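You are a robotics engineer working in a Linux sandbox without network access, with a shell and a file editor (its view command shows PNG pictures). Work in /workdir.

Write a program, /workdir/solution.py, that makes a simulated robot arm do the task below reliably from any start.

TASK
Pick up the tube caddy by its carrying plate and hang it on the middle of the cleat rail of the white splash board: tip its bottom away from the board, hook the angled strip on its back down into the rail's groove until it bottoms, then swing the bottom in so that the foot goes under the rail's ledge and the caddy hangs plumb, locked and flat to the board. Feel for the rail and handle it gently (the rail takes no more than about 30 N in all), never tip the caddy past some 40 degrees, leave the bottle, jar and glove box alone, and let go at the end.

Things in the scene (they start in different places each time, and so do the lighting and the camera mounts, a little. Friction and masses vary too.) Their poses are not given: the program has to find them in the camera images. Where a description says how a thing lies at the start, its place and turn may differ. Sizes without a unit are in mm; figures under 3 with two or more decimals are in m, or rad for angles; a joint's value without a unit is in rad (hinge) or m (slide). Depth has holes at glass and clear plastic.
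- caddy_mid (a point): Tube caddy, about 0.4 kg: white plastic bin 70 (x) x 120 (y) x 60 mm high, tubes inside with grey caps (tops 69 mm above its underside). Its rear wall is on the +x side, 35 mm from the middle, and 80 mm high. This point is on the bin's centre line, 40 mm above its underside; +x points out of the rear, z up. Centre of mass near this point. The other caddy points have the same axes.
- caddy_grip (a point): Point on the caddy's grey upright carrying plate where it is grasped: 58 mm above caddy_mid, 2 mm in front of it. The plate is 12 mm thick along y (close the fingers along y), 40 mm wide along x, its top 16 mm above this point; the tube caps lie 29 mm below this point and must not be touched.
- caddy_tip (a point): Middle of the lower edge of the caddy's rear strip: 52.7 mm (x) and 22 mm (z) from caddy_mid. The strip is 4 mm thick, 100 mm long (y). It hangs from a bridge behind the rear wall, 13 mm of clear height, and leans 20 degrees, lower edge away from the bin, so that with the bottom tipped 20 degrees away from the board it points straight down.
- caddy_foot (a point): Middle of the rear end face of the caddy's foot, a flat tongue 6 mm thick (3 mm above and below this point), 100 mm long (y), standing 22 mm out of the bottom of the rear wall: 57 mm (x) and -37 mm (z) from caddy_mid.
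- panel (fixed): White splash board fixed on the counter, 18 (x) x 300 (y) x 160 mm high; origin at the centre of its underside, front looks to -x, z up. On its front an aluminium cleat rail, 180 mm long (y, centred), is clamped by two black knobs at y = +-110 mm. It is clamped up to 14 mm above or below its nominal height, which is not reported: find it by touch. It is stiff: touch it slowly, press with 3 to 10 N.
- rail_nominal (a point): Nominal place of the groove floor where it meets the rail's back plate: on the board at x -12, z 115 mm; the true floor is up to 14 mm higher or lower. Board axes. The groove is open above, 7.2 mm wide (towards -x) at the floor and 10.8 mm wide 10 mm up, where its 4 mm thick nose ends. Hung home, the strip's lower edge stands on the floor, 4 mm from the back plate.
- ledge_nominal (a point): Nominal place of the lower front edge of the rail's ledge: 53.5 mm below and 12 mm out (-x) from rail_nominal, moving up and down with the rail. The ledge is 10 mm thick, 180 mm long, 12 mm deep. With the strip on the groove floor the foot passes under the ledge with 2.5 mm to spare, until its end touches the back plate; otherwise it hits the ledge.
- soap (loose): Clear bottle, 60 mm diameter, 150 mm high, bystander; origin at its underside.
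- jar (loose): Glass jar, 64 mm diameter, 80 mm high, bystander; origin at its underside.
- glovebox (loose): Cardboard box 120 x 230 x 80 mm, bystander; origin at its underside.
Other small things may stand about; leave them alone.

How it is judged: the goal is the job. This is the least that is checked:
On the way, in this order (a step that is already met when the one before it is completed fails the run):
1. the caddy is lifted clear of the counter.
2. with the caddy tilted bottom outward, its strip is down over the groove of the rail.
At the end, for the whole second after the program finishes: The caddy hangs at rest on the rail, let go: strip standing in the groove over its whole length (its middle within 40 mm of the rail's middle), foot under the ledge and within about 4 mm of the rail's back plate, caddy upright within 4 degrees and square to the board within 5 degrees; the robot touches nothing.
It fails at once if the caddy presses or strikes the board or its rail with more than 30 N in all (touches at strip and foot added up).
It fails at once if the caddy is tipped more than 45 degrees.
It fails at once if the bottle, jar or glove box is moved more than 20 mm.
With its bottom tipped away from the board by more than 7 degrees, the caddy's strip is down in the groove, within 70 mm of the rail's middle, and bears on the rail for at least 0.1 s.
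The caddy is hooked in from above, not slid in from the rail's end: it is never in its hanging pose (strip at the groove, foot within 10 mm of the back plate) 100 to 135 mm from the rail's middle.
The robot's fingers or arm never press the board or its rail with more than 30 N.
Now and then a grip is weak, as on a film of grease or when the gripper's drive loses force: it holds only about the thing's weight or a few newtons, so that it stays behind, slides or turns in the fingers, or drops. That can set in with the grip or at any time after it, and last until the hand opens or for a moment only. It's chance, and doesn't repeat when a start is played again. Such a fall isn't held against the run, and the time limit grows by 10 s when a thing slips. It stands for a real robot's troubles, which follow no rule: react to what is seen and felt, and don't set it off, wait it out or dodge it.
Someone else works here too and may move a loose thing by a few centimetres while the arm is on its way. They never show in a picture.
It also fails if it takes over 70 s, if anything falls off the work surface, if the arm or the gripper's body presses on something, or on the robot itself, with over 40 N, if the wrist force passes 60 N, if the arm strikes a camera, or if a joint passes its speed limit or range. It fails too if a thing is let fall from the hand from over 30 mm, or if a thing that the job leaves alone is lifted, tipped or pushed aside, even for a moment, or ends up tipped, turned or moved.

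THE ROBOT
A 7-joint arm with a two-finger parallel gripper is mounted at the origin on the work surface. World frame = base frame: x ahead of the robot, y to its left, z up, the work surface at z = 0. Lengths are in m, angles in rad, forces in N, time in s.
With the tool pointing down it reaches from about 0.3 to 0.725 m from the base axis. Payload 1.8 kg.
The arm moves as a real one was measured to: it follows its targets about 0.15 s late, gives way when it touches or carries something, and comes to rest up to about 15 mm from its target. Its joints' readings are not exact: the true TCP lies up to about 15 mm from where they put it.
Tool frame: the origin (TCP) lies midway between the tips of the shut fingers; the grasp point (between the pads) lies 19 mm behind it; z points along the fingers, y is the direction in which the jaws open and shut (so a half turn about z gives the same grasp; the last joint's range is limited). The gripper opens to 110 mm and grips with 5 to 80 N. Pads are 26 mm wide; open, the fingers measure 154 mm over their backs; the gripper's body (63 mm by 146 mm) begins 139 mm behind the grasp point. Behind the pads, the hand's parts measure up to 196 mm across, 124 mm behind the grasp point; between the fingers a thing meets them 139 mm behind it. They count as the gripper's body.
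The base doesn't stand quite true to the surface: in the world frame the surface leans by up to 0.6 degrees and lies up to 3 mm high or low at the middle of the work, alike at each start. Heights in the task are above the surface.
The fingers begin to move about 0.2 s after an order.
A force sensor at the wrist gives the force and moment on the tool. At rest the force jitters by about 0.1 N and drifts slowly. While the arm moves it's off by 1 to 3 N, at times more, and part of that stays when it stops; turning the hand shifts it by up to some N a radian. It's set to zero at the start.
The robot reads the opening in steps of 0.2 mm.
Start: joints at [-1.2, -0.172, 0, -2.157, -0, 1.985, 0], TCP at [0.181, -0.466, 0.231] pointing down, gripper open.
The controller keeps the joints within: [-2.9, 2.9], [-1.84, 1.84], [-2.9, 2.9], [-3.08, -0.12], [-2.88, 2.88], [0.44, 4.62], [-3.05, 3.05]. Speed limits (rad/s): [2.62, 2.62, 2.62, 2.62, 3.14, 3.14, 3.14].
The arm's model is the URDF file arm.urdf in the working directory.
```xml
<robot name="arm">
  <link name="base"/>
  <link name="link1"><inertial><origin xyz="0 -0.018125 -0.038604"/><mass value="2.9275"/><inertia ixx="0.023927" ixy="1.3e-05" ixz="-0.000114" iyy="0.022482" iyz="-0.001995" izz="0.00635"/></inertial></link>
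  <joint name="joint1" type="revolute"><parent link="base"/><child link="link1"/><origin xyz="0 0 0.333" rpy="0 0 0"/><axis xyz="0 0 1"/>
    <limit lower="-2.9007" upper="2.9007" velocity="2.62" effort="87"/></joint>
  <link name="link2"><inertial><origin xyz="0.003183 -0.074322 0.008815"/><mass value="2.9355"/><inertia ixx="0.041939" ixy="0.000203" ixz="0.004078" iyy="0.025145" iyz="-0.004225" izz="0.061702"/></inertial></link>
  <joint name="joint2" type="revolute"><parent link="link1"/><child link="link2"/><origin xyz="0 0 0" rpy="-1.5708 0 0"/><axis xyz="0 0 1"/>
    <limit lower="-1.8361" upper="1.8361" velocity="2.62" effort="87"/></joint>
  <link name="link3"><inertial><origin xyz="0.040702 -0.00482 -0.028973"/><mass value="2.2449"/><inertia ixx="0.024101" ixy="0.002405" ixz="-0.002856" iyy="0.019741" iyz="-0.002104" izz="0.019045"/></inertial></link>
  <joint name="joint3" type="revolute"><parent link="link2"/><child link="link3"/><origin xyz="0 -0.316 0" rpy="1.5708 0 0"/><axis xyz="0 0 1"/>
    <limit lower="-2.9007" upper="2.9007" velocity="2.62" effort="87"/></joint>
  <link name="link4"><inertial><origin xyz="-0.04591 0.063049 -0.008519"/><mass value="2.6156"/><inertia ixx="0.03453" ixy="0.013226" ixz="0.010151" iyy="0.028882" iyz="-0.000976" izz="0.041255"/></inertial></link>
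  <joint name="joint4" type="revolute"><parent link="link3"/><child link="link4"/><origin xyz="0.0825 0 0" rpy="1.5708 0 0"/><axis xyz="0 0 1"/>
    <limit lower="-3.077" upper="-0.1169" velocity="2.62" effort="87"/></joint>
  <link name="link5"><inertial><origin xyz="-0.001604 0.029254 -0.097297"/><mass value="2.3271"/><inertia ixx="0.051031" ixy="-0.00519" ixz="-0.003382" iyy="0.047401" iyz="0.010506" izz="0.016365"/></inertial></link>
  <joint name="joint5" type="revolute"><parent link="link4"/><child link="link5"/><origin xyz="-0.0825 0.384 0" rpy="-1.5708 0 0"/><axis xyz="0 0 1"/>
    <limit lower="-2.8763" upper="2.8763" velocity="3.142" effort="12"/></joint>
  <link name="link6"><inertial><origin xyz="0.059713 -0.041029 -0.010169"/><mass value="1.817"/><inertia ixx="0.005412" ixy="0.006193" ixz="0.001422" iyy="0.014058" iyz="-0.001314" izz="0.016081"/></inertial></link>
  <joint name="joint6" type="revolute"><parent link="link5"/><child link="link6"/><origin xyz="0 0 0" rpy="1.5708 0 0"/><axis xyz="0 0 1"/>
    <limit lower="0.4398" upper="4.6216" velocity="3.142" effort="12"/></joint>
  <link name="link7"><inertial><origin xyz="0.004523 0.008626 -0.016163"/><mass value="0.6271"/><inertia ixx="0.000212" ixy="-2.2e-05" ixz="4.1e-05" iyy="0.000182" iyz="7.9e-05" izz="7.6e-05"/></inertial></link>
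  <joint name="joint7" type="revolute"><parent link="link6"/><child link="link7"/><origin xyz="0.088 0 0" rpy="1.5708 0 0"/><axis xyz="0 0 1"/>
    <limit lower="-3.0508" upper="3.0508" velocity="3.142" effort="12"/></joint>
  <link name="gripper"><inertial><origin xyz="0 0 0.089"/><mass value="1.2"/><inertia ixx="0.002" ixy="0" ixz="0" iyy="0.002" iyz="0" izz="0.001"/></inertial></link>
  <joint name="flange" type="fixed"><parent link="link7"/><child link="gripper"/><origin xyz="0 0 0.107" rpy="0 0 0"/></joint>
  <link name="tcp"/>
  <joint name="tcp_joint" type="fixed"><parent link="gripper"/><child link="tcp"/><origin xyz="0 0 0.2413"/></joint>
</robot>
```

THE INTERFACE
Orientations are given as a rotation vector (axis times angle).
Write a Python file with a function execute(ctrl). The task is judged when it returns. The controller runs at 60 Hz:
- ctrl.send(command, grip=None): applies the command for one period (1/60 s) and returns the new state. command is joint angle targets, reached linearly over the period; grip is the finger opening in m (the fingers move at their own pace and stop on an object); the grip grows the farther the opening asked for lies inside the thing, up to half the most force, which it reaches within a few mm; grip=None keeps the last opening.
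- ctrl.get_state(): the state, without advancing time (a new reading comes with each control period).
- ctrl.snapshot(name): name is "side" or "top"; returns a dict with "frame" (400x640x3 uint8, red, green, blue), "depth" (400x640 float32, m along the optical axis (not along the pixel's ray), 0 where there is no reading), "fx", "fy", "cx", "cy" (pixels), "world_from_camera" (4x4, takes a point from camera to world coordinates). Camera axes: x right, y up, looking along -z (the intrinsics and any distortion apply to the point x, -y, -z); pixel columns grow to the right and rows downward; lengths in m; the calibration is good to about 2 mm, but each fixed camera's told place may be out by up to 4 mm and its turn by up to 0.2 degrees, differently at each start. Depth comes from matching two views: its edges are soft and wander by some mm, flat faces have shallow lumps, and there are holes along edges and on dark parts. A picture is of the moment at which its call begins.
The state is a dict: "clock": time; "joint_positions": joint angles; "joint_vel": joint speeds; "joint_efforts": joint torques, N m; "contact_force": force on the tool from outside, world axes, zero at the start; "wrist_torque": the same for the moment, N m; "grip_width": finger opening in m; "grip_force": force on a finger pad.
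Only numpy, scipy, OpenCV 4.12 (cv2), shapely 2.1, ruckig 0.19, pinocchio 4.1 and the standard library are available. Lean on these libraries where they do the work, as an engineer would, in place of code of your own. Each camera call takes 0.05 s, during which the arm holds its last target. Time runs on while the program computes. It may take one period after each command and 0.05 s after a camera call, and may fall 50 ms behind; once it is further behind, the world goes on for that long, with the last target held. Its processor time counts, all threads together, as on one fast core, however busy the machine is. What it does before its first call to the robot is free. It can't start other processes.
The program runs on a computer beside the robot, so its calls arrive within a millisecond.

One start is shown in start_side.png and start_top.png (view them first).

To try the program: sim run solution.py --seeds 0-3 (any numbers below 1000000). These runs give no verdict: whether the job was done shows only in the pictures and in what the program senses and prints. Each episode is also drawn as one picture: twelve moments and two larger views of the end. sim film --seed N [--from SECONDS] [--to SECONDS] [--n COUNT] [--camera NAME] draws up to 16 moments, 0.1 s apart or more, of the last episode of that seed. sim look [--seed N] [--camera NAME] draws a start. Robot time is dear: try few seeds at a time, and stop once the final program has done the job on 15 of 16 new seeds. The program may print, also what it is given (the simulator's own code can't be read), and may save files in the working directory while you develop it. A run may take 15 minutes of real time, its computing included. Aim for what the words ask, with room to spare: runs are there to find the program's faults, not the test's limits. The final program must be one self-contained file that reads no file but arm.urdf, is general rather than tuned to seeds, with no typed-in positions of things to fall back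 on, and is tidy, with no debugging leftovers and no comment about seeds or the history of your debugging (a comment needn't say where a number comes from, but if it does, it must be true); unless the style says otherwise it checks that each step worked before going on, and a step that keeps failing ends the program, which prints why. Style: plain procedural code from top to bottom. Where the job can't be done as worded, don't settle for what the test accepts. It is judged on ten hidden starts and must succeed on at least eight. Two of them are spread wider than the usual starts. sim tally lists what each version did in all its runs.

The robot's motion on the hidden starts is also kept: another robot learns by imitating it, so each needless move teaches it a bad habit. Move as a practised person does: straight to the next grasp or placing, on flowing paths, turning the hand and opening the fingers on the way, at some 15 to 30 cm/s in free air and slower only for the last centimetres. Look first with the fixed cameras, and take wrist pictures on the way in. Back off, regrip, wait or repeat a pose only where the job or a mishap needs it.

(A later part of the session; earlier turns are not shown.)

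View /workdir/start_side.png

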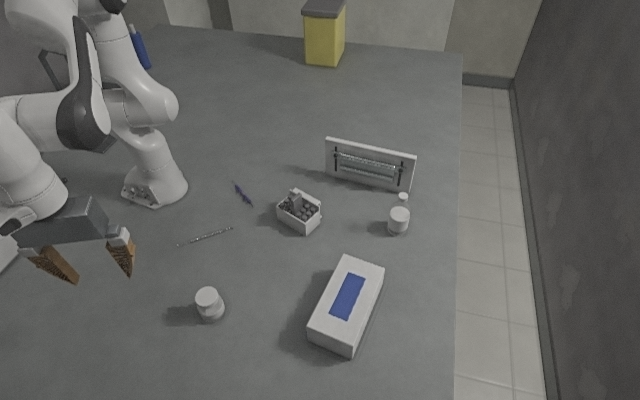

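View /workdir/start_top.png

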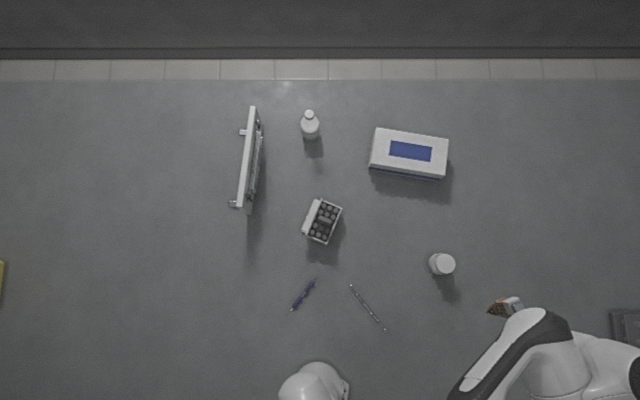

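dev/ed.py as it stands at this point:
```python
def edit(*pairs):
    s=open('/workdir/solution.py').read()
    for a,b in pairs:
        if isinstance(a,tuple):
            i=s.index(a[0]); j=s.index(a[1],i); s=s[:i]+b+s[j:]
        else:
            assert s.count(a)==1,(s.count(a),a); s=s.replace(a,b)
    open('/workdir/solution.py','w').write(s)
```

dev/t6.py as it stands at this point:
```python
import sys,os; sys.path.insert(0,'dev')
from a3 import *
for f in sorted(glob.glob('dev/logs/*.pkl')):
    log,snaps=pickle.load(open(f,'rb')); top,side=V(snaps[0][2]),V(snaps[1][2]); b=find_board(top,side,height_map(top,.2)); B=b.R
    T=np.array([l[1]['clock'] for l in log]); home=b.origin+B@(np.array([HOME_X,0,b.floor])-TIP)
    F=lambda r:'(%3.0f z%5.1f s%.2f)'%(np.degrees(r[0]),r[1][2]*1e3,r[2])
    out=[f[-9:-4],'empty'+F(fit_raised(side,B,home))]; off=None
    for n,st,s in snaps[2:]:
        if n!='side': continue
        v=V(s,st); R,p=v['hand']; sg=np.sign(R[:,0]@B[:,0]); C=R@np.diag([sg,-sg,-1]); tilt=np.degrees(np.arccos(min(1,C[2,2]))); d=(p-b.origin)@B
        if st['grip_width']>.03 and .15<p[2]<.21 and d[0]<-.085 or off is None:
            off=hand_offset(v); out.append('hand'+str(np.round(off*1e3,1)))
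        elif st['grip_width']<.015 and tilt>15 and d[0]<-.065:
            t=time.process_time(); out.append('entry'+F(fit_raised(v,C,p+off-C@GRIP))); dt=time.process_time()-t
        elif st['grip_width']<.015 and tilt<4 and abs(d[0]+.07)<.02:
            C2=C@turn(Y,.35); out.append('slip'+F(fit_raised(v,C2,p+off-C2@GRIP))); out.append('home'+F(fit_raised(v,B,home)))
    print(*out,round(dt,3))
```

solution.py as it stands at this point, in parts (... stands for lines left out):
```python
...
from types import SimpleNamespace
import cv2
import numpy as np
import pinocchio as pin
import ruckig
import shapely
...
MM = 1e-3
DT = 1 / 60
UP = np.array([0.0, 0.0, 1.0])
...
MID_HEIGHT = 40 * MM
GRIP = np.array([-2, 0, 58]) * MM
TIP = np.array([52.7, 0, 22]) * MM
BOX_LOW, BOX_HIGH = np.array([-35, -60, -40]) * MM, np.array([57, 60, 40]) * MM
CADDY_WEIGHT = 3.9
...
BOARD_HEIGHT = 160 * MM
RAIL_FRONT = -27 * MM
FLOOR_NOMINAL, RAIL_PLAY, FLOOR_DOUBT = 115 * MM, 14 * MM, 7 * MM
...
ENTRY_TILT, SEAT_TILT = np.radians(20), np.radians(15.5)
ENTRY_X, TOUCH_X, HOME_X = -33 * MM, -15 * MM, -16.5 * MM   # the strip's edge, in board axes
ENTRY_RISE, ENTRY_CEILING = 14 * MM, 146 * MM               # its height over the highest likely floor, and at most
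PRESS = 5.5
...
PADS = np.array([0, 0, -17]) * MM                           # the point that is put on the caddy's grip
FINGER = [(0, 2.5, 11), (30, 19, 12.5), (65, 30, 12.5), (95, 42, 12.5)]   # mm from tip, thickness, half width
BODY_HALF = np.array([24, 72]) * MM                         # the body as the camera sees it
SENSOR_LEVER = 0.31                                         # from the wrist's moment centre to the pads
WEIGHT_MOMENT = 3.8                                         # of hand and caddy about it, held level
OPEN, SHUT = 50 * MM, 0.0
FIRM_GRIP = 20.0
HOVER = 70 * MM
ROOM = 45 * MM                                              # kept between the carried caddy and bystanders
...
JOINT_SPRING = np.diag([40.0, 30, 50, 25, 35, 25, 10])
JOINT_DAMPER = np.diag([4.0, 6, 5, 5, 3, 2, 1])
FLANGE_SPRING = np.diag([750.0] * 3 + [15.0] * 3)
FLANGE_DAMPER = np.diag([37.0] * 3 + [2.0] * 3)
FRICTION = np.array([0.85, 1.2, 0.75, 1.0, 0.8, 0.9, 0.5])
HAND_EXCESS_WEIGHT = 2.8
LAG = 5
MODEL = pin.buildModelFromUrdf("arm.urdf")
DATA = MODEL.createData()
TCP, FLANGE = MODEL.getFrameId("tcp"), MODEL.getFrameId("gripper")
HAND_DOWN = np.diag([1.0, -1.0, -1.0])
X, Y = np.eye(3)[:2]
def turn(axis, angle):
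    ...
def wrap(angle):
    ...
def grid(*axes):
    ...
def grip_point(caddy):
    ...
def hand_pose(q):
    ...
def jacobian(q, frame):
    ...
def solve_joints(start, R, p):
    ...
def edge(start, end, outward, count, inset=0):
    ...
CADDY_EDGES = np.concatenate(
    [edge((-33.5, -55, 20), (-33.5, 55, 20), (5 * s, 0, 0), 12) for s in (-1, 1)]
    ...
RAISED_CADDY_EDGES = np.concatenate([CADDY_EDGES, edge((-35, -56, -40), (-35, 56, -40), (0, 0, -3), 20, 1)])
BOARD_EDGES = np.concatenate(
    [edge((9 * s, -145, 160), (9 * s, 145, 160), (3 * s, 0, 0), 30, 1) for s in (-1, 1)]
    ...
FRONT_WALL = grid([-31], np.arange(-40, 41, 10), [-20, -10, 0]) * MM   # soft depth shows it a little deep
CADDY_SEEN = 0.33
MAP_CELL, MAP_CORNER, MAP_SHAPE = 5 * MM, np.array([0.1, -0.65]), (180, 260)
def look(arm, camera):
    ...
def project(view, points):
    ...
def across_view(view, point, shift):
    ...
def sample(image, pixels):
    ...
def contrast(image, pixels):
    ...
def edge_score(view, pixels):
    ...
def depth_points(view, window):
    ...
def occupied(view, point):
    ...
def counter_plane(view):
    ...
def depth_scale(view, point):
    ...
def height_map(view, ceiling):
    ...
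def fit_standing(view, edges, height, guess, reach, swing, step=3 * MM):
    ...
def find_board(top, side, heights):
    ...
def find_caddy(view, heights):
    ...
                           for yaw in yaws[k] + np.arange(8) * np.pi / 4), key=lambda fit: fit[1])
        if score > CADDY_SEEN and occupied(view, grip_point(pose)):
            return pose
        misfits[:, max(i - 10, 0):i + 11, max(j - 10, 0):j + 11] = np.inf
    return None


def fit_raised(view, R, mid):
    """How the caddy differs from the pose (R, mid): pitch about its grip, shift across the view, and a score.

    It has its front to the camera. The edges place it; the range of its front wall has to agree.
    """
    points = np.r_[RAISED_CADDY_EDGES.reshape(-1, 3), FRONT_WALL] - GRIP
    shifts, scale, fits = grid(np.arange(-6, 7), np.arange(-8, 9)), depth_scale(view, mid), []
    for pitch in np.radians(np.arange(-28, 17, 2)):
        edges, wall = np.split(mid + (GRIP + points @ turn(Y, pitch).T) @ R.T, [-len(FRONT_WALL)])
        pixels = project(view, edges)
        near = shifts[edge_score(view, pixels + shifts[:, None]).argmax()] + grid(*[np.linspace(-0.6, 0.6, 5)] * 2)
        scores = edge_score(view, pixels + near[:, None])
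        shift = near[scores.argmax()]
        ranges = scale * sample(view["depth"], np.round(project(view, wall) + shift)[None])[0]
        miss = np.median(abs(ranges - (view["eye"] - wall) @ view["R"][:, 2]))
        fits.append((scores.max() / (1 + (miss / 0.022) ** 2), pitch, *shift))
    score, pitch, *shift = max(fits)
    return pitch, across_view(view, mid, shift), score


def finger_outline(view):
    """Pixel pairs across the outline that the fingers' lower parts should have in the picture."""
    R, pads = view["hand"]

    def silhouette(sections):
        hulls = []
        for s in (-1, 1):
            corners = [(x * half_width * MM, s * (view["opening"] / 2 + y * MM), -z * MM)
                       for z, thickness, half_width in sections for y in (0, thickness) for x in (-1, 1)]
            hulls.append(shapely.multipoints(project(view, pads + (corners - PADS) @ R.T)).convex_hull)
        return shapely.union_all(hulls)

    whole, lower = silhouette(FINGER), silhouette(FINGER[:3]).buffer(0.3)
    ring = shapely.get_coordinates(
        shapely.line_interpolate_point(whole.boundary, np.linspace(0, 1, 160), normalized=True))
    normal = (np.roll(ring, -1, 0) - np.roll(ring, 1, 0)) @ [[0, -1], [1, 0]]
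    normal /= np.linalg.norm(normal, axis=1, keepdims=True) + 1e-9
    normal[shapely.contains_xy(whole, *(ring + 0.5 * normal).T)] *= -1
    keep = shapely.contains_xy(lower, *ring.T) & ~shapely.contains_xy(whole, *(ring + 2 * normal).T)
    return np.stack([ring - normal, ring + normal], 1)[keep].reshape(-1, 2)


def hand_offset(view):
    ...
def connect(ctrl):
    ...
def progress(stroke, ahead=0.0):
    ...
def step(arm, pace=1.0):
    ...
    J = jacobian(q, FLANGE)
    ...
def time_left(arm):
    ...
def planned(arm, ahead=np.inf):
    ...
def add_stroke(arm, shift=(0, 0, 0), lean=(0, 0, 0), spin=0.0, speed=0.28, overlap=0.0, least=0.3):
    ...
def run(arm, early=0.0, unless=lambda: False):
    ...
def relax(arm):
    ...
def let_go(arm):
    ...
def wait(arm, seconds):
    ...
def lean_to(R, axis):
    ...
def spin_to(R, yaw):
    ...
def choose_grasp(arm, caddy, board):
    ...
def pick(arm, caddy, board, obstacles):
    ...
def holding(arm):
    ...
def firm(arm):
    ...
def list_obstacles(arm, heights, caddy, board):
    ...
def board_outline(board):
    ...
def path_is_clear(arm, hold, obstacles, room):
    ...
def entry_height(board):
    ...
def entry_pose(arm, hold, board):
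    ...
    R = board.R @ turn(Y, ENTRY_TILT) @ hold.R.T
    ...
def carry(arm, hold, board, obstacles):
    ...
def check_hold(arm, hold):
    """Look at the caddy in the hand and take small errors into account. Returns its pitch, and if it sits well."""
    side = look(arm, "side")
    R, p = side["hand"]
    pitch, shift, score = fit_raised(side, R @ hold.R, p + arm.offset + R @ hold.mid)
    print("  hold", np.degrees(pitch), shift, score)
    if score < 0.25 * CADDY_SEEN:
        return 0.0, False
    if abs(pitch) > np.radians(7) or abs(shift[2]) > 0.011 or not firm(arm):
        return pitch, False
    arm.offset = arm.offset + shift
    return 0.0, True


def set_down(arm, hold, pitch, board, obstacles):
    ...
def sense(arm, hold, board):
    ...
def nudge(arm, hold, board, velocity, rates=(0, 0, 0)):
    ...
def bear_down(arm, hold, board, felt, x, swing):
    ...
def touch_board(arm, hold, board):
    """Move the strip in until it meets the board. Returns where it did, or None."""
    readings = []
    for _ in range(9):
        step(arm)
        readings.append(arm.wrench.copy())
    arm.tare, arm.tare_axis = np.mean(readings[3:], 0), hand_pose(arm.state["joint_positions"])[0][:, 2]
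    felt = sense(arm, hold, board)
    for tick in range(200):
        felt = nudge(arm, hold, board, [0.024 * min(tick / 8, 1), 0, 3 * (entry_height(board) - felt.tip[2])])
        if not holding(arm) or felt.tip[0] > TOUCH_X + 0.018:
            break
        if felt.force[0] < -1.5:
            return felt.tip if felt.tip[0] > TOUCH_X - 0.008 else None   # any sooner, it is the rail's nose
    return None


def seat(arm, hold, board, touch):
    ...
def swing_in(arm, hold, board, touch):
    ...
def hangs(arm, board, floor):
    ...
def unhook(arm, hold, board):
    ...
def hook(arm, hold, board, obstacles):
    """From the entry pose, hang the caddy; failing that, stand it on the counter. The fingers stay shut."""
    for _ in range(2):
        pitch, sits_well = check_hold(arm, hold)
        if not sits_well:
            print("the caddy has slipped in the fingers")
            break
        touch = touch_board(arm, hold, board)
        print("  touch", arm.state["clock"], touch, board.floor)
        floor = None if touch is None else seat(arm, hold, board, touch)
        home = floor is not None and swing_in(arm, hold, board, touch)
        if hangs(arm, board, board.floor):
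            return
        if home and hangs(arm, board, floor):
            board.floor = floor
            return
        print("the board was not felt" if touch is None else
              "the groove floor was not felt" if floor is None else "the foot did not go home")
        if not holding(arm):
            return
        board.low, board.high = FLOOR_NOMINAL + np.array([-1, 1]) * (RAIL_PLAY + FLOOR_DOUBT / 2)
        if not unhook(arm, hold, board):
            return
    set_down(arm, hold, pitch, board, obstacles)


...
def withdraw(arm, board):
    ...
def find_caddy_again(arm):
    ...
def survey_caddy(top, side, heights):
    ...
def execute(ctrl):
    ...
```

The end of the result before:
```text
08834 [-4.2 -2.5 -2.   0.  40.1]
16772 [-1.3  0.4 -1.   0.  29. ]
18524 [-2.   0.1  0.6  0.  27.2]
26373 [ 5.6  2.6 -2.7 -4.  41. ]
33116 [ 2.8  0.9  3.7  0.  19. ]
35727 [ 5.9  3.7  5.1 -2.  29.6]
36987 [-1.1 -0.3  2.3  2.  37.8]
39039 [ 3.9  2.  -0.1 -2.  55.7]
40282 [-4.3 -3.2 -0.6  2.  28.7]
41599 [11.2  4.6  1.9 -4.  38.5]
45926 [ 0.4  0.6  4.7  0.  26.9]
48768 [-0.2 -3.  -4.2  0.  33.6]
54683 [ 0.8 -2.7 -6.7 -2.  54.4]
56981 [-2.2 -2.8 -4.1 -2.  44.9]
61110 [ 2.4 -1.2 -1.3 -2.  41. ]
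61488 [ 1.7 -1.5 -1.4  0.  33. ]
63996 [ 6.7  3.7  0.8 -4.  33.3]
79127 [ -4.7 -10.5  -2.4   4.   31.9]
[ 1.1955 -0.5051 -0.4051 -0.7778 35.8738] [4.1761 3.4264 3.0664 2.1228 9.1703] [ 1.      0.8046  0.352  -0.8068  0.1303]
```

```bash
cd /workdir; python3 - <<'E'
import sys,re; sys.path.insert(0,'dev')
from ed import edit
edit(
(("def fit_raised","def finger_outline"),'''def range_misses(view, points, scale):
    """How much farther off than each point the depth picture has the surface there."""
    ranges = scale * sample(view["depth"], np.round(project(view, points))[None])[0]
    return ranges - (view["eye"] - points) @ view["R"][:, 2]


def fit_raised(view, R, mid):
    """How the caddy differs from the pose (R, mid): pitch about its grip, shift across the view, and a score.

    It has its front to the camera. The edges place it; the range of its front wall has to agree.
    Of two fits that are about as good, the one with less pitch wins.
    """
    points = np.r_[RAISED_CADDY_EDGES.reshape(-1, 3), FRONT_WALL] - GRIP
    coarse, fine = grid(np.arange(-6, 7), np.arange(-8, 9)), grid(*[np.linspace(-0.6, 0.6, 5)] * 2)
    scale, fits = depth_scale(view, mid), []
    for pitch in np.radians(np.arange(-28, 17, 2)):
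        edges, wall = np.split(mid + (GRIP + points @ turn(Y, pitch).T) @ R.T, [-len(FRONT_WALL)])
        pixels = project(view, edges)
        near = coarse[edge_score(view, pixels + coarse[:, None]).argmax()] + fine
        scores = edge_score(view, pixels + near[:, None])
        shift = across_view(view, mid, near[scores.argmax()])
        miss = np.median(abs(range_misses(view, wall + shift, scale)))
        fits.append((pitch, shift, scores.max() * (1 - 0.4 * abs(pitch)) / (1 + (miss / 0.022) ** 2)))
    return max(fits, key=lambda fit: fit[2])


'''),
('''    pitch, shift, score = fit_raised(side, R @ hold.R, p + arm.offset + R @ hold.mid)
''','''    axes, mid = R @ hold.R, p + arm.offset + R @ hold.mid
    pitch, shift, score = fit_raised(side, axes, mid)
'''),
('''    arm.offset = arm.offset + shift
''','''    miss = np.median(range_misses(side, mid + shift + FRONT_WALL @ axes.T, depth_scale(side, mid)))
    ray = (mid - side["eye"]) / np.linalg.norm(mid - side["eye"])
    arm.offset = arm.offset + shift + 0.5 * np.clip(miss, -0.012, 0.012) * ray
'''),
("TOUCH_X + 0.018","TOUCH_X + 0.02"),
("TOUCH_X - 0.008 else None   # any sooner, it is the rail's nose","TOUCH_X - 0.008 else None   # any sooner is the rail's nose"),
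('''        if hangs(arm, board, board.floor):
            return
        if home''','''        borne = sense(arm, hold, board).force[2] > 2
        if borne and hangs(arm, board, board.floor):
            return
        if home'''),
('''        print("the board was not felt" if touch is None else
              "the groove floor was not felt" if floor is None else "the foot did not go home")
        if not holding(arm):
            return
''','''        if not holding(arm):
            print("the caddy has left the fingers")
            return
        print("the board was not felt" if touch is None else
              "the groove floor was not felt" if floor is None else "the foot did not go home")
'''),
)
open('dev/debug_version.py','w').write(open('solution.py').read())
s=open('solution.py').read(); s=re.sub(r'\n *print\("  .*','',s); open('solution.py','w').write(s)
E
grep -n 'print' solution.py; OMP_NUM_THREADS=1 python3 dev/t6.py | cut -c1-260; awk 'length>120' solution.py; sed -n '1,/^# -* picking up/p' solution.py
```

```text
517:        print("the caddy is no longer seen where it stood")
527:        print("the fingers met something on the way down")
533:        print("the caddy has moved under the hand")
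542:        print("the fingers have no firm hold of the plate")
795:            print("the caddy has slipped in the fingers")
807:            print("the caddy has left the fingers")
809:        print("the board was not felt" if touch is None else
854:        print("Stopped: the board or the caddy was not found.")
864:                print("the grip has gone weak")
867:                print("the caddy was lost on the way")
870:            print("Done: the caddy hangs on the rail.")
874:            print("Stopped: the caddy neither hangs on the rail nor is seen standing on the counter.")
876:    print("Stopped: the caddy could not be hung in four tries.")
08834 empty(-26 z 10.3 s0.02) hand[-8.   8.7 -8. ] entry(  0 z -1.5 s0.39) slip(-18 z -0.0 s0.42) home(  0 z  1.5 s0.48) 0.038
16772 empty(-26 z  8.2 s0.03) hand[-5.9 -1.3 -4.9] entry(  2 z -2.1 s0.26) entry(-28 z-13.6 s0.01) hand[-9.  -4.9 -5.9] hand[-8.6 -6.  -4.3] hand[-9.9 -5.  -8.4] entry(  0 z -1.5 s0.29) slip(-18 z  0.7 s0.35) home(  0 z  0.9 s0.41) 0.03
18524 empty(-28 z 14.2 s0.01) hand[-9.6  3.8 -6. ] entry(  0 z  0.0 s0.27) slip(-18 z  1.3 s0.29) home(  0 z  0.7 s0.35) 0.033
26373 empty(-28 z 12.0 s0.01) hand[-2.5 -0.1  1.8] entry( -2 z -1.9 s0.41) slip(-20 z -0.5 s0.40) home(  0 z -0.5 s0.47) 0.036
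33116 empty(-28 z  7.9 s0.01) hand[-4.8  5.3  3. ] hand[-8.6  8.8 -3.8] hand[-8.9  9.9 -4. ] hand[-8.6  7.6 -2.2] entry(  0 z  0.6 s0.19) slip(-20 z  0.6 s0.32) home(  0 z  0.7 s0.37) 0.034
35727 empty(-28 z 17.7 s0.02) hand[-5.1 -1.3  3. ] entry( -2 z  6.2 s0.29) slip(-20 z  5.7 s0.34) home( -2 z  0.0 s0.40) 0.033
36987 empty(-28 z  7.7 s0.02) hand[-9.4  1.7 -2.9] hand[-8.9 -0.7  0.3] entry(  2 z  0.6 s0.37) slip(-18 z  0.6 s0.39) home(  0 z -0.0 s0.45) 0.033
39039 empty(-28 z 16.0 s0.02) hand[-7.2  3.5 -0.5] entry( -2 z -0.5 s0.55) slip(-20 z  0.1 s0.46) home(  0 z -0.6 s0.54) 0.033
40282 empty(-28 z 12.7 s0.02) hand[-9.1  0.4 -4.4] hand[-7.3  0.2 -5. ] hand[-7.7 -0.7 -4.3] hand[-8.2 -0.4 -3.9] entry(  0 z -0.0 s0.28) slip(-18 z -0.7 s0.36) home(  0 z  0.7 s0.41) 0.028
41599 empty( -8 z 14.0 s0.01) hand[-2.4  2.3  1.4] entry( -4 z  1.9 s0.38) slip(-20 z  2.6 s0.44) home(  0 z  0.5 s0.54) 0.031
45926 empty(-28 z  9.4 s0.03) hand[-7.6  5.  -6. ] entry(  0 z -0.7 s0.26) hand[-14.6   3.8  -6.8] entry(  0 z -4.3 s0.27) slip(-18 z -2.9 s0.30) home(  0 z  2.2 s0.35) 0.032
48768 empty(-28 z 16.7 s0.02) hand[-6.9  5.2 -8.6] entry(  0 z -2.2 s0.34) slip(-20 z -0.9 s0.39) home(  0 z  0.9 s0.46) slip(-20 z -0.9 s0.38) home(  0 z  1.4 s0.44) 0.031
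51621 empty(-28 z  9.2 s0.02) hand[-6.8  0.1 -6.4] entry(  2 z -3.8 s0.37) slip(-20 z -2.9 s0.41) home(  0 z  1.4 s0.49) 0.032
54683 empty(-26 z 10.4 s0.01) hand[-3.6  1.9 -4.2] entry( -2 z -3.4 s0.54) slip(-20 z -2.7 s0.50) home(  0 z -0.0 s0.55) 0.033
56981 empty(-26 z 14.9 s0.02) hand[-1.5  6.7 -3.3] entry(  0 z -0.7 s0.45) slip(-18 z -0.0 s0.41) home(  0 z  0.6 s0.47) 0.035
61110 empty(-28 z 12.6 s0.02) hand[-3.5  1.9 -0.1] hand[-8.4 -1.3 -3.2] hand[-9.3 -0.  -4.5] hand[-8.1  0.1 -2. ] entry(  0 z -1.5 s0.41) slip(-20 z -0.9 s0.43) home( -2 z -0.7 s0.48) 0.031
61488 empty(-10 z 15.5 s0.01) hand[-3.4  0.5 -2.6] entry(  0 z -0.6 s0.29) hand[-6.9 -2.2 -6.9] hand[-6.6 -3.2 -5.2] hand[-7.6 -1.9 -6.5] entry(  0 z -1.5 s0.30) hand[-6.8 -2.5 -5.9] hand[-6.9 -2.2 -6.9] hand[-7.  -1.9 -8. ] hand[-7.5 -2.3 -6.9] entry(  0 z -1
61707 empty(-28 z 19.9 s0.04) hand[-9.   3.8  0.1] entry(  0 z  0.7 s0.42) slip(-22 z  0.7 s0.39) home(  0 z  0.7 s0.45) 0.034
63996 empty(-28 z 12.9 s0.01) hand[-6.6  4.5  1.6] entry( -2 z  4.2 s0.33) slip(-18 z  4.9 s0.33) home(  0 z  0.6 s0.39) 0.034
65692 empty(-28 z 12.8 s0.02) hand[-6.9  3.4 -3.5] entry(  0 z -0.6 s0.48) 0.034
79127 empty(-28 z  8.4 s0.01) hand[-3.2 -0.9 -2.8] entry(  2 z -2.8 s0.31) slip(-18 z -3.6 s0.39) home( -2 z  1.5 s0.42) 0.035
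98752 empty(-28 z 18.4 s0.02) hand[-3.4  4.3  2. ] entry(  4 z -0.7 s0.26) slip(-16 z -2.1 s0.37) home( -2 z  0.8 s0.39) 0.033
"""Hang the tube caddy on the cleat rail of the splash board.

Depth finds things roughly and colour edges place them. The caddy, the board and the hand itself are all
placed with the side camera, so that its calibration error cancels. The groove is found by touch.
"""
from types import SimpleNamespace

import cv2
import numpy as np
import pinocchio as pin
import ruckig
import shapely

cv2.setNumThreads(1)

MM = 1e-3
DT = 1 / 60
UP = np.array([0.0, 0.0, 1.0])

# Caddy, in its own axes, from its middle.
MID_HEIGHT = 40 * MM
GRIP = np.array([-2, 0, 58]) * MM
TIP = np.array([52.7, 0, 22]) * MM
BOX_LOW, BOX_HIGH = np.array([-35, -60, -40]) * MM, np.array([57, 60, 40]) * MM
CADDY_WEIGHT = 3.9

# Board, in its own axes.
BOARD_HEIGHT = 160 * MM
RAIL_FRONT = -27 * MM
FLOOR_NOMINAL, RAIL_PLAY, FLOOR_DOUBT = 115 * MM, 14 * MM, 7 * MM

# Hooking. The bridge overhangs the strip, so the tilt is eased as the strip goes down into the groove.
ENTRY_TILT, SEAT_TILT = np.radians(20), np.radians(15.5)
ENTRY_X, TOUCH_X, HOME_X = -33 * MM, -15 * MM, -16.5 * MM   # the strip's edge, in board axes
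ENTRY_RISE, ENTRY_CEILING = 14 * MM, 146 * MM               # its height over the highest likely floor, and at most
PRESS = 5.5

# Hand, in the tool frame.
PADS = np.array([0, 0, -17]) * MM                           # the point that is put on the caddy's grip
FINGER = [(0, 2.5, 11), (30, 19, 12.5), (65, 30, 12.5), (95, 42, 12.5)]   # mm from tip, thickness, half width
BODY_HALF = np.array([24, 72]) * MM                         # the body as the camera sees it
SENSOR_LEVER = 0.31                                         # from the wrist's moment centre to the pads
WEIGHT_MOMENT = 3.8                                         # of hand and caddy about it, held level
OPEN, SHUT = 50 * MM, 0.0
FIRM_GRIP = 20.0
HOVER = 70 * MM
ROOM = 45 * MM                                              # kept between the carried caddy and bystanders

# The arm acts as springs and dampers at its joints and flange, with dry friction in the joints.
JOINT_SPRING = np.diag([40.0, 30, 50, 25, 35, 25, 10])
JOINT_DAMPER = np.diag([4.0, 6, 5, 5, 3, 2, 1])
FLANGE_SPRING = np.diag([750.0] * 3 + [15.0] * 3)
FLANGE_DAMPER = np.diag([37.0] * 3 + [2.0] * 3)
FRICTION = np.array([0.85, 1.2, 0.75, 1.0, 0.8, 0.9, 0.5])
HAND_EXCESS_WEIGHT = 2.8
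LAG = 5

MODEL = pin.buildModelFromUrdf("arm.urdf")
DATA = MODEL.createData()
TCP, FLANGE = MODEL.getFrameId("tcp"), MODEL.getFrameId("gripper")
HAND_DOWN = np.diag([1.0, -1.0, -1.0])
X, Y = np.eye(3)[:2]


# ---------------------------------------------------------------- geometry

def turn(axis, angle):
    return pin.exp3(np.asarray(axis, float) * angle)


def wrap(angle):
    return (angle + np.pi) % (2 * np.pi) - np.pi


def grid(*axes):
    return np.stack(np.meshgrid(*axes, indexing="ij"), -1).reshape(-1, len(axes))


def grip_point(caddy):
    """The grip point of a caddy standing at (x, y, yaw)."""
    return np.r_[caddy[:2], MID_HEIGHT] + turn(UP, caddy[2]) @ GRIP


def hand_pose(q):
    """Orientation of the hand and place of the point between its pads, by the joint angles."""
    pin.framesForwardKinematics(MODEL, DATA, q)
    tcp = DATA.oMf[TCP]
    return tcp.rotation.copy(), tcp.act(PADS)


def jacobian(q, frame):
    return pin.computeFrameJacobian(MODEL, DATA, q, frame, pin.LOCAL_WORLD_ALIGNED)


def solve_joints(start, R, p):
    """Joint angles, one period on, that put the pads at (R, p); the elbow stays up and never quite straight."""
    q = start
    for _ in range(3):
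        R_now, p_now = hand_pose(q)
        error = np.r_[(p - R @ PADS) - (p_now - R_now @ PADS), pin.log3(R @ R_now.T)]
        J = jacobian(q, TCP)
        elbow = np.array([0, 0, -0.013 * q[2], -0.05 * max(q[3] + 0.95, 0), 0, 0, 0])
        damping = 1e-4 + 0.5 * np.linalg.norm(error) + 0.05 * max(q[3] + 0.95, 0)
        q = q + elbow + J.T @ np.linalg.solve(J @ J.T + damping * np.eye(6), error - J @ elbow)
    return start + (q - start) / max(1, (abs(q - start) / (0.68 * MODEL.velocityLimit * DT)).max())


# ---------------------------------------------------------------- seeing

def edge(start, end, outward, count, inset=0):
    """Point pairs along an edge of a model (mm): one on the bright face, one beside it."""
    points, outward = np.linspace(start, end, count), np.array(outward, float)
    return np.stack([points - inset * outward, points + outward], 1) * MM


CADDY_EDGES = np.concatenate(
    [edge((-33.5, -55, 20), (-33.5, 55, 20), (5 * s, 0, 0), 12) for s in (-1, 1)]
    + [edge((-30, 58.7 * t, 20), (26, 58.7 * t, 20), (0, 5 * s, 0), 8) for s in (-1, 1) for t in (-1, 1)]
    + [edge((39, 50 * s, 40), (48, 50 * s, 40), (0, 3 * s, 0), 3, 1) for s in (-1, 1)]
    + [edge((52, -47, 40), (52, 47, 40), (3, 0, -1), 12, 1),
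       edge((32, -56, 40), (32, 56, 40), (-3, 0, 0), 12, 1)])
RAISED_CADDY_EDGES = np.concatenate([CADDY_EDGES, edge((-35, -56, -40), (-35, 56, -40), (0, 0, -3), 20, 1)])
BOARD_EDGES = np.concatenate(
    [edge((9 * s, -145, 160), (9 * s, 145, 160), (3 * s, 0, 0), 30, 1) for s in (-1, 1)]
    + [edge((-5, 150 * s, 160), (5, 150 * s, 160), (0, 3 * s, 0), 6, 1) for s in (-1, 1)])
FRONT_WALL = grid([-31], np.arange(-40, 41, 10), [-20, -10, 0]) * MM   # soft depth shows it a little deep
CADDY_SEEN = 0.33

MAP_CELL, MAP_CORNER, MAP_SHAPE = 5 * MM, np.array([0.1, -0.65]), (180, 260)


def look(arm, camera):
    """Take a picture; note the hand's pose in it."""
    view = arm.ctrl.snapshot(camera)
    view["hand"] = hand_pose(arm.state["joint_positions"])
    view["opening"] = arm.state["grip_width"]
    view["grey"] = np.log(cv2.GaussianBlur(
        cv2.cvtColor(view["frame"], cv2.COLOR_RGB2GRAY).astype(np.float32), (0, 0), 0.6) + 8)
    view["R"], view["eye"] = view["world_from_camera"][:3, :3], view["world_from_camera"][:3, 3]
    return view


def project(view, points):
    c = (points - view["eye"]) @ view["R"]
    return np.stack([view["cx"] - view["fx"] * c[..., 0] / c[..., 2],
                     view["cy"] + view["fy"] * c[..., 1] / c[..., 2]], -1)


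def across_view(view, point, shift):
    """The move of a point, square to the optical axis, that shifts it by so many pixels."""
    distance = (view["eye"] - point) @ view["R"][:, 2]
    return view["R"] @ [shift[0] * distance / view["fx"], -shift[1] * distance / view["fy"], 0]


def sample(image, pixels):
    return cv2.remap(image, pixels.astype(np.float32), None, cv2.INTER_LINEAR, borderMode=cv2.BORDER_REPLICATE)


def contrast(image, pixels):
    """Differences within the pixel pairs; one row for each candidate pose."""
    values = sample(image, pixels)
    return values[:, 0::2] - values[:, 1::2]


def edge_score(view, pixels):
    return np.tanh(contrast(view["grey"], pixels) / 0.35).mean(1)


def depth_points(view, window):
    v, u = np.mgrid[window]
    z = view["depth"][window]
    points = np.stack([(u - view["cx"]) / view["fx"] * z, (view["cy"] - v) / view["fy"] * z, -z], -1)
    return points[z > 0] @ view["R"].T + view["eye"]


def occupied(view, point):
    """Whether the depth picture has a surface at this point."""
    u, v = np.clip(project(view, point).astype(int), 12, (628, 388))
    points = depth_points(view, np.s_[v - 12:v + 12, u - 12:u + 12])
    return (np.linalg.norm(points - point, axis=1) < 0.028).sum() > 15


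def counter_plane(view):
    """The counter as the depth picture has it: z = plane . (x, y, 1)."""
    points = depth_points(view, np.s_[0:400:6, 0:640:6])
    points = points[(abs(points - [0.5, 0, 0]) < [0.3, 0.45, 0.03]).all(1)]
    A, keep = np.c_[points[:, :2], np.ones(len(points))], slice(None)
    for tolerance in (0.012, 0.007, 0.007):
        plane = np.linalg.lstsq(A[keep], points[keep, 2], rcond=None)[0]
        keep = abs(A @ plane - points[:, 2]) < tolerance
    return plane


def depth_scale(view, point):
    """The factor on depth readings that puts the counter below this point at zero."""
    return view["eye"][2] / (view["eye"][2] - counter_plane(view) @ [*point[:2], 1])


def height_map(view, ceiling):
    """Height above the counter of everything lower than the ceiling, cell by cell."""
    points, plane = depth_points(view, np.s_[0:400, 0:640]), counter_plane(view)
    height = points[:, 2] - points[:, :2] @ plane[:2] - plane[2]
    cells = np.round((points[:, :2] - MAP_CORNER) / MAP_CELL).astype(int)
    keep = (height > 0.03) & (height < ceiling) & ((cells >= 0) & (cells < MAP_SHAPE)).all(1)
    heights = np.zeros(MAP_SHAPE, np.float32)
    np.maximum.at(heights, tuple(cells[keep].T), height[keep].astype(np.float32))
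    return cv2.morphologyEx(heights, cv2.MORPH_CLOSE, np.ones((3, 3)))


def fit_standing(view, edges, height, guess, reach, swing, step=3 * MM):
    """Best (x, y, yaw) near the guess for a thing that stands level, and its score (0 to 1)."""
    points, place, yaw = edges.reshape(-1, 3), np.array([guess[0], guess[1], height]), guess[2]
    size = np.hypot(points[:, 0], points[:, 1]).max()
    while step > 0.3 * MM:
        line = np.linspace(-reach, reach, 2 * round(reach / step) + 1)
        places = place + grid(line, line, [0])
        middle = points[:, 2].mean() * UP
        shifts = (project(view, places + middle) - project(view, place + middle)).astype(np.float32)
        yaws = yaw + np.linspace(-swing, swing, 2 * round(swing * size / step / 1.5) + 1)
        outlines = [project(view, place + points @ turn(UP, a).T).astype(np.float32) for a in yaws]
        scores = np.array([edge_score(view, outline + shifts[:, None]) for outline in outlines])
        k, i = np.unravel_index(scores.argmax(), scores.shape)
        place, yaw = places[i], yaws[k]
        reach, swing, step = 0.8 * step, 1.2 * step / size, 0.4 * step
    return np.array([place[0], place[1], yaw]), scores.max()


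def find_board(top, side, heights):
    """The board as the side camera has it, with the heights between which to feel for the groove; or None."""
    count, labels = cv2.connectedComponents((abs(heights - BOARD_HEIGHT) < 0.025).astype(np.uint8))
    ridges = []
    for label in range(1, count):
        cells = np.argwhere(labels == label) * MAP_CELL + MAP_CORNER
        if len(cells) > 60:
            spread, axes = np.linalg.eigh(np.cov(cells.T))
            across = axes[:, 0] * np.sign(axes[:, 0] @ (cells.mean(0) - side["eye"][:2]))
            misfit = abs(np.sqrt(12 * abs(spread)) - [0.025, 0.3]).sum()
            ridges.append((misfit, *cells.mean(0), np.arctan2(across[1], across[0])))
    if not ridges:
        return None
    pose, score = fit_standing(top, BOARD_EDGES, 0, min(ridges)[1:], 0.032, 0.08, 4 * MM)
    if score < 0.35:
        return None
    x, y, yaw = fit_standing(side, BOARD_EDGES, 0, pose, 0.018, 0.01)[0]
    R, origin = turn(UP, yaw), np.array([x, y, 0])

    # The black knobs move with the rail; they show 3 mm below the groove floor.
    floors = FLOOR_NOMINAL + np.linspace(-RAIL_PLAY, RAIL_PLAY, 29)
    knobs = grid([-22], [-115, -105, 105, 115], [-7, -5, -3, -1, 1]) * MM
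    shade = sample(side["grey"], project(side, origin + (knobs + floors[:, None, None] * UP) @ R.T)).mean(1)
    floor = floors[shade.argmin()]
    return SimpleNamespace(R=R, origin=origin, yaw=yaw, eye=side["eye"], floor=floor,
                           low=floor - FLOOR_DOUBT, high=floor + FLOOR_DOUBT)


def find_caddy(view, heights):
    """The standing caddy's (x, y, yaw) as this camera has it, or None."""
    u, v = np.mgrid[-13:14, -13:14] * MAP_CELL / MM
    yaws, misfits = np.arange(0, 2 * np.pi, np.pi / 12), []
    for yaw in yaws:
        x, y = u * np.cos(yaw) + v * np.sin(yaw), v * np.cos(yaw) - u * np.sin(yaw)
        shape = np.zeros(x.shape, np.float32)
        shape[(abs(x) < 35) & (abs(y) < 60)] = 0.066
        shape[(abs(x - 42) < 10) & (abs(y) < 52)] = 0.08
        shape[(abs(x + 2) < 20) & (abs(y) < 8)] = 0.11
        misfits.append(cv2.matchTemplate(heights, shape, cv2.TM_SQDIFF))
    misfits = np.array(misfits)
    for _ in range(4):
        k, i, j = np.unravel_index(misfits.argmin(), misfits.shape)
        place = np.array([i + 13, j + 13]) * MAP_CELL + MAP_CORNER
        pose, score = max((fit_standing(view, CADDY_EDGES, MID_HEIGHT, (*place, yaw), 0.024, 0.4)
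                           for yaw in yaws[k] + np.arange(8) * np.pi / 4), key=lambda fit: fit[1])
        if score > CADDY_SEEN and occupied(view, grip_point(pose)):
            return pose
        misfits[:, max(i - 10, 0):i + 11, max(j - 10, 0):j + 11] = np.inf
    return None


def range_misses(view, points, scale):
    """How much farther off than each point the depth picture has the surface there."""
    ranges = scale * sample(view["depth"], np.round(project(view, points))[None])[0]
    return ranges - (view["eye"] - points) @ view["R"][:, 2]


def fit_raised(view, R, mid):
    """How the caddy differs from the pose (R, mid): pitch about its grip, shift across the view, and a score.

    It has its front to the camera. The edges place it; the range of its front wall has to agree.
    Of two fits that are about as good, the one with less pitch wins.
    """
    points = np.r_[RAISED_CADDY_EDGES.reshape(-1, 3), FRONT_WALL] - GRIP
    coarse, fine = grid(np.arange(-6, 7), np.arange(-8, 9)), grid(*[np.linspace(-0.6, 0.6, 5)] * 2)
    scale, fits = depth_scale(view, mid), []
    for pitch in np.radians(np.arange(-28, 17, 2)):
        edges, wall = np.split(mid + (GRIP + points @ turn(Y, pitch).T) @ R.T, [-len(FRONT_WALL)])
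        pixels = project(view, edges)
        near = coarse[edge_score(view, pixels + coarse[:, None]).argmax()] + fine
        scores = edge_score(view, pixels + near[:, None])
        shift = across_view(view, mid, near[scores.argmax()])
        miss = np.median(abs(range_misses(view, wall + shift, scale)))
        fits.append((pitch, shift, scores.max() * (1 - 0.4 * abs(pitch)) / (1 + (miss / 0.022) ** 2)))
    return max(fits, key=lambda fit: fit[2])


def finger_outline(view):
    """Pixel pairs across the outline that the fingers' lower parts should have in the picture."""
    R, pads = view["hand"]

    def silhouette(sections):
        hulls = []
        for s in (-1, 1):
            corners = [(x * half_width * MM, s * (view["opening"] / 2 + y * MM), -z * MM)
                       for z, thickness, half_width in sections for y in (0, thickness) for x in (-1, 1)]
            hulls.append(shapely.multipoints(project(view, pads + (corners - PADS) @ R.T)).convex_hull)
        return shapely.union_all(hulls)

    whole, lower = silhouette(FINGER), silhouette(FINGER[:3]).buffer(0.3)
    ring = shapely.get_coordinates(
        shapely.line_interpolate_point(whole.boundary, np.linspace(0, 1, 160), normalized=True))
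    normal = (np.roll(ring, -1, 0) - np.roll(ring, 1, 0)) @ [[0, -1], [1, 0]]
    normal /= np.linalg.norm(normal, axis=1, keepdims=True) + 1e-9
    normal[shapely.contains_xy(whole, *(ring + 0.5 * normal).T)] *= -1
    keep = shapely.contains_xy(lower, *ring.T) & ~shapely.contains_xy(whole, *(ring + 2 * normal).T)
    return np.stack([ring - normal, ring + normal], 1)[keep].reshape(-1, 2)


def hand_offset(view):
    """Where the camera sees the hand, less where the joints put it; None if it is not seen."""
    R, pads = view["hand"]
    eye = view["eye"]

    # Across the line of sight: the outline of the orange fingers.
    red, blue = view["frame"][..., 0].astype(np.float32), view["frame"][..., 2].astype(np.float32)
    orange = (red - blue) / (red + blue + 10)
    u, v = np.clip(project(view, pads - 0.04 * R[:, 2]).astype(int), 25, (615, 375))
    plain, vivid = np.percentile(orange[v - 25:v + 25, u - 25:u + 25], [40, 95])
    orange = np.clip((orange - plain) / max(0.5 * (vivid - plain), 0.04), 0, 1)
    outline, shift = finger_outline(view), np.zeros(2)
    for reach, count in ((9, 19), (1, 11)):
        shifts = shift + grid(*[np.linspace(-reach, reach, count)] * 2)
        scores = contrast(orange, outline + shifts[:, None]).mean(1)
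        shift = shifts[scores.argmax()]
    if scores.max() < 0.2:
        return None
    across = across_view(view, pads, shift)

    # Along it: the depth of the gripper's body.
    u, v = np.clip(project(view, pads - 0.165 * R[:, 2]).astype(int), 45, (595, 355))
    points = eye + depth_scale(view, pads) * (depth_points(view, np.s_[v - 45:v + 45, u - 45:u + 45]) - eye)
    points = (points - pads - across) @ R + PADS
    points = points[(abs(points - [0, 0, -0.18]) < [0.05, 0.1, 0.04]).all(1)]
    ray = (pads - eye) / np.linalg.norm(pads - eye)
    along = np.arange(-20, 20.1, 1) * MM
    moved = points - along[:, None, None] * (ray @ R)
    gap = (abs(moved[..., :2]) - BODY_HALF).max(-1)
    support = (np.exp(-(gap / 0.004) ** 2) * (abs(moved[..., 2] + 0.182) < 0.018)).sum(1)
    return across + (along[support.argmax()] * ray if support.max() > 50 else 0)


# ---------------------------------------------------------------- moving

def connect(ctrl):
    """The arm's running record; R and p are the pose that the hand is asked to hold."""
    state = ctrl.get_state()
    q = state["joint_positions"]
    R, p = hand_pose(q)
    return SimpleNamespace(ctrl=ctrl, state=state, R=R, p=p, path=[q] * (LAG + 1), strokes=[], opening=None,
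                           speed=np.zeros(7), push=np.zeros(7), load=0.0, offset=np.zeros(3),
                           wrench=np.zeros(6), tare=np.zeros(6), tare_axis=-UP, weak_for=0.0, start=p)


def progress(stroke, ahead=0.0):
    return stroke.profile.at_time(min(max(stroke.time + ahead, 0), stroke.profile.duration))[0][0]


def step(arm, pace=1.0):
    """One control period: advance the strokes, and lead the target by what the arm's springs need."""
    for stroke in arm.strokes:
        stroke.time += pace * DT
        done = progress(stroke)
        part, stroke.done = done - stroke.done, done
        arm.p = arm.p + part * stroke.shift
        arm.R = turn(stroke.lean, part) @ arm.R @ turn(-UP, part * stroke.spin)
    arm.strokes = [s for s in arm.strokes if s.time < s.profile.duration]

    q = solve_joints(arm.path[-1], arm.R, arm.p)
    speed = arm.speed + 0.6 * ((q - arm.path[-1]) / DT - arm.speed)
    acceleration, arm.speed = (speed - arm.speed) / DT, speed
    arm.path = arm.path[1:] + [q]
    behind = arm.path[0] - arm.state["joint_positions"]
    J = jacobian(q, FLANGE)
    torque = ((JOINT_DAMPER + J.T @ FLANGE_DAMPER @ J) @ speed + pin.crba(MODEL, DATA, q) @ acceleration
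              + 0.8 * FRICTION * np.tanh(speed / 0.02 + behind / 0.003)
              + HAND_EXCESS_WEIGHT * J[2] + arm.load * jacobian(q, TCP)[2])
    arm.push += 0.6 * (torque - arm.push)
    target = q + np.linalg.solve(JOINT_SPRING + J.T @ FLANGE_SPRING @ J, arm.push)
    arm.state = arm.ctrl.send(np.clip(target, MODEL.lowerPositionLimit + 0.02, MODEL.upperPositionLimit - 0.02),
                              arm.opening)
    arm.wrench += 0.3 * (np.r_[arm.state["contact_force"], arm.state["wrist_torque"]] - arm.wrench)
    arm.weak_for = arm.weak_for + DT if arm.state["grip_force"] < FIRM_GRIP else 0.0


def time_left(arm):
    return max([s.profile.duration - s.time for s in arm.strokes], default=0.0)


def planned(arm, ahead=np.inf):
    """The pose in which the queued strokes will have the hand so many seconds from now, or at their end."""
    R, p = arm.R, arm.p
    for s in arm.strokes:
        part = progress(s, ahead) - s.done
        R, p = turn(s.lean, part) @ R @ turn(-UP, part * s.spin), p + part * s.shift
    return R, p


def add_stroke(arm, shift=(0, 0, 0), lean=(0, 0, 0), spin=0.0, speed=0.28, overlap=0.0, least=0.3):
    """Queue a smooth straight move that starts `overlap` seconds before the earlier ones end."""
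    shift, lean = np.array(shift, float), np.array(lean, float)
    scale = np.array([np.linalg.norm(shift), np.linalg.norm(lean), abs(spin)]) + 1e-4
    request, profile = ruckig.InputParameter(1), ruckig.Trajectory(1)
    request.current_position, request.target_position = [0.0], [1.0]
    request.max_velocity = [min([speed, 0.7, 1.5] / scale)]
    request.max_acceleration = [min([0.8, 2.0, 4.0] / scale)]
    request.max_jerk = [min([5.0, 12.0, 25.0] / scale)]
    request.minimum_duration = least
    ruckig.Ruckig(1).calculate(request, profile)
    arm.strokes.append(SimpleNamespace(shift=shift, lean=lean, spin=spin, profile=profile, done=0.0,
                                       time=-max(time_left(arm) - overlap, 0)))


def run(arm, early=0.0, unless=lambda: False):
    """Play the strokes until `early` seconds before their end. Brake and return False if `unless` comes true."""
    while time_left(arm) > early:
        step(arm)
        if unless():
            for pace in np.linspace(1, 0, 10):
                step(arm, pace)
            arm.strokes = []
            return False
    return True


def relax(arm):
    """Stop pressing: hold the pose that the hand really has."""
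    q = arm.state["joint_positions"]
    arm.path, arm.strokes, arm.speed = [q] * (LAG + 1), [], np.zeros(7)
    arm.R, arm.p = hand_pose(q)


def let_go(arm):
    """Open the fingers and wait until they are clear of the plate."""
    arm.opening = OPEN
    for _ in range(60):
        step(arm)
        if arm.state["grip_force"] < 1 and arm.load:
            arm.load = 0.0
            relax(arm)
        if arm.state["grip_width"] > 0.7 * OPEN:
            break
    arm.load = 0.0


def wait(arm, seconds):
    for _ in range(round(seconds / DT)):
        step(arm)


def lean_to(R, axis):
    """The least rotation vector that makes the fingers point along the axis."""
    normal = np.cross(R[:, 2], axis)
    size = np.linalg.norm(normal)
    return normal * np.arctan2(size, R[:, 2] @ axis) / max(size, 1e-9)


def spin_to(R, yaw):
    """The least turn about the fingers that gives the hand's x axis this bearing."""
    level = turn(lean_to(R, -UP), 1) @ R
    return wrap(yaw - np.arctan2(level[1, 0], level[0, 0]))


# ---------------------------------------------------------------- picking up
```

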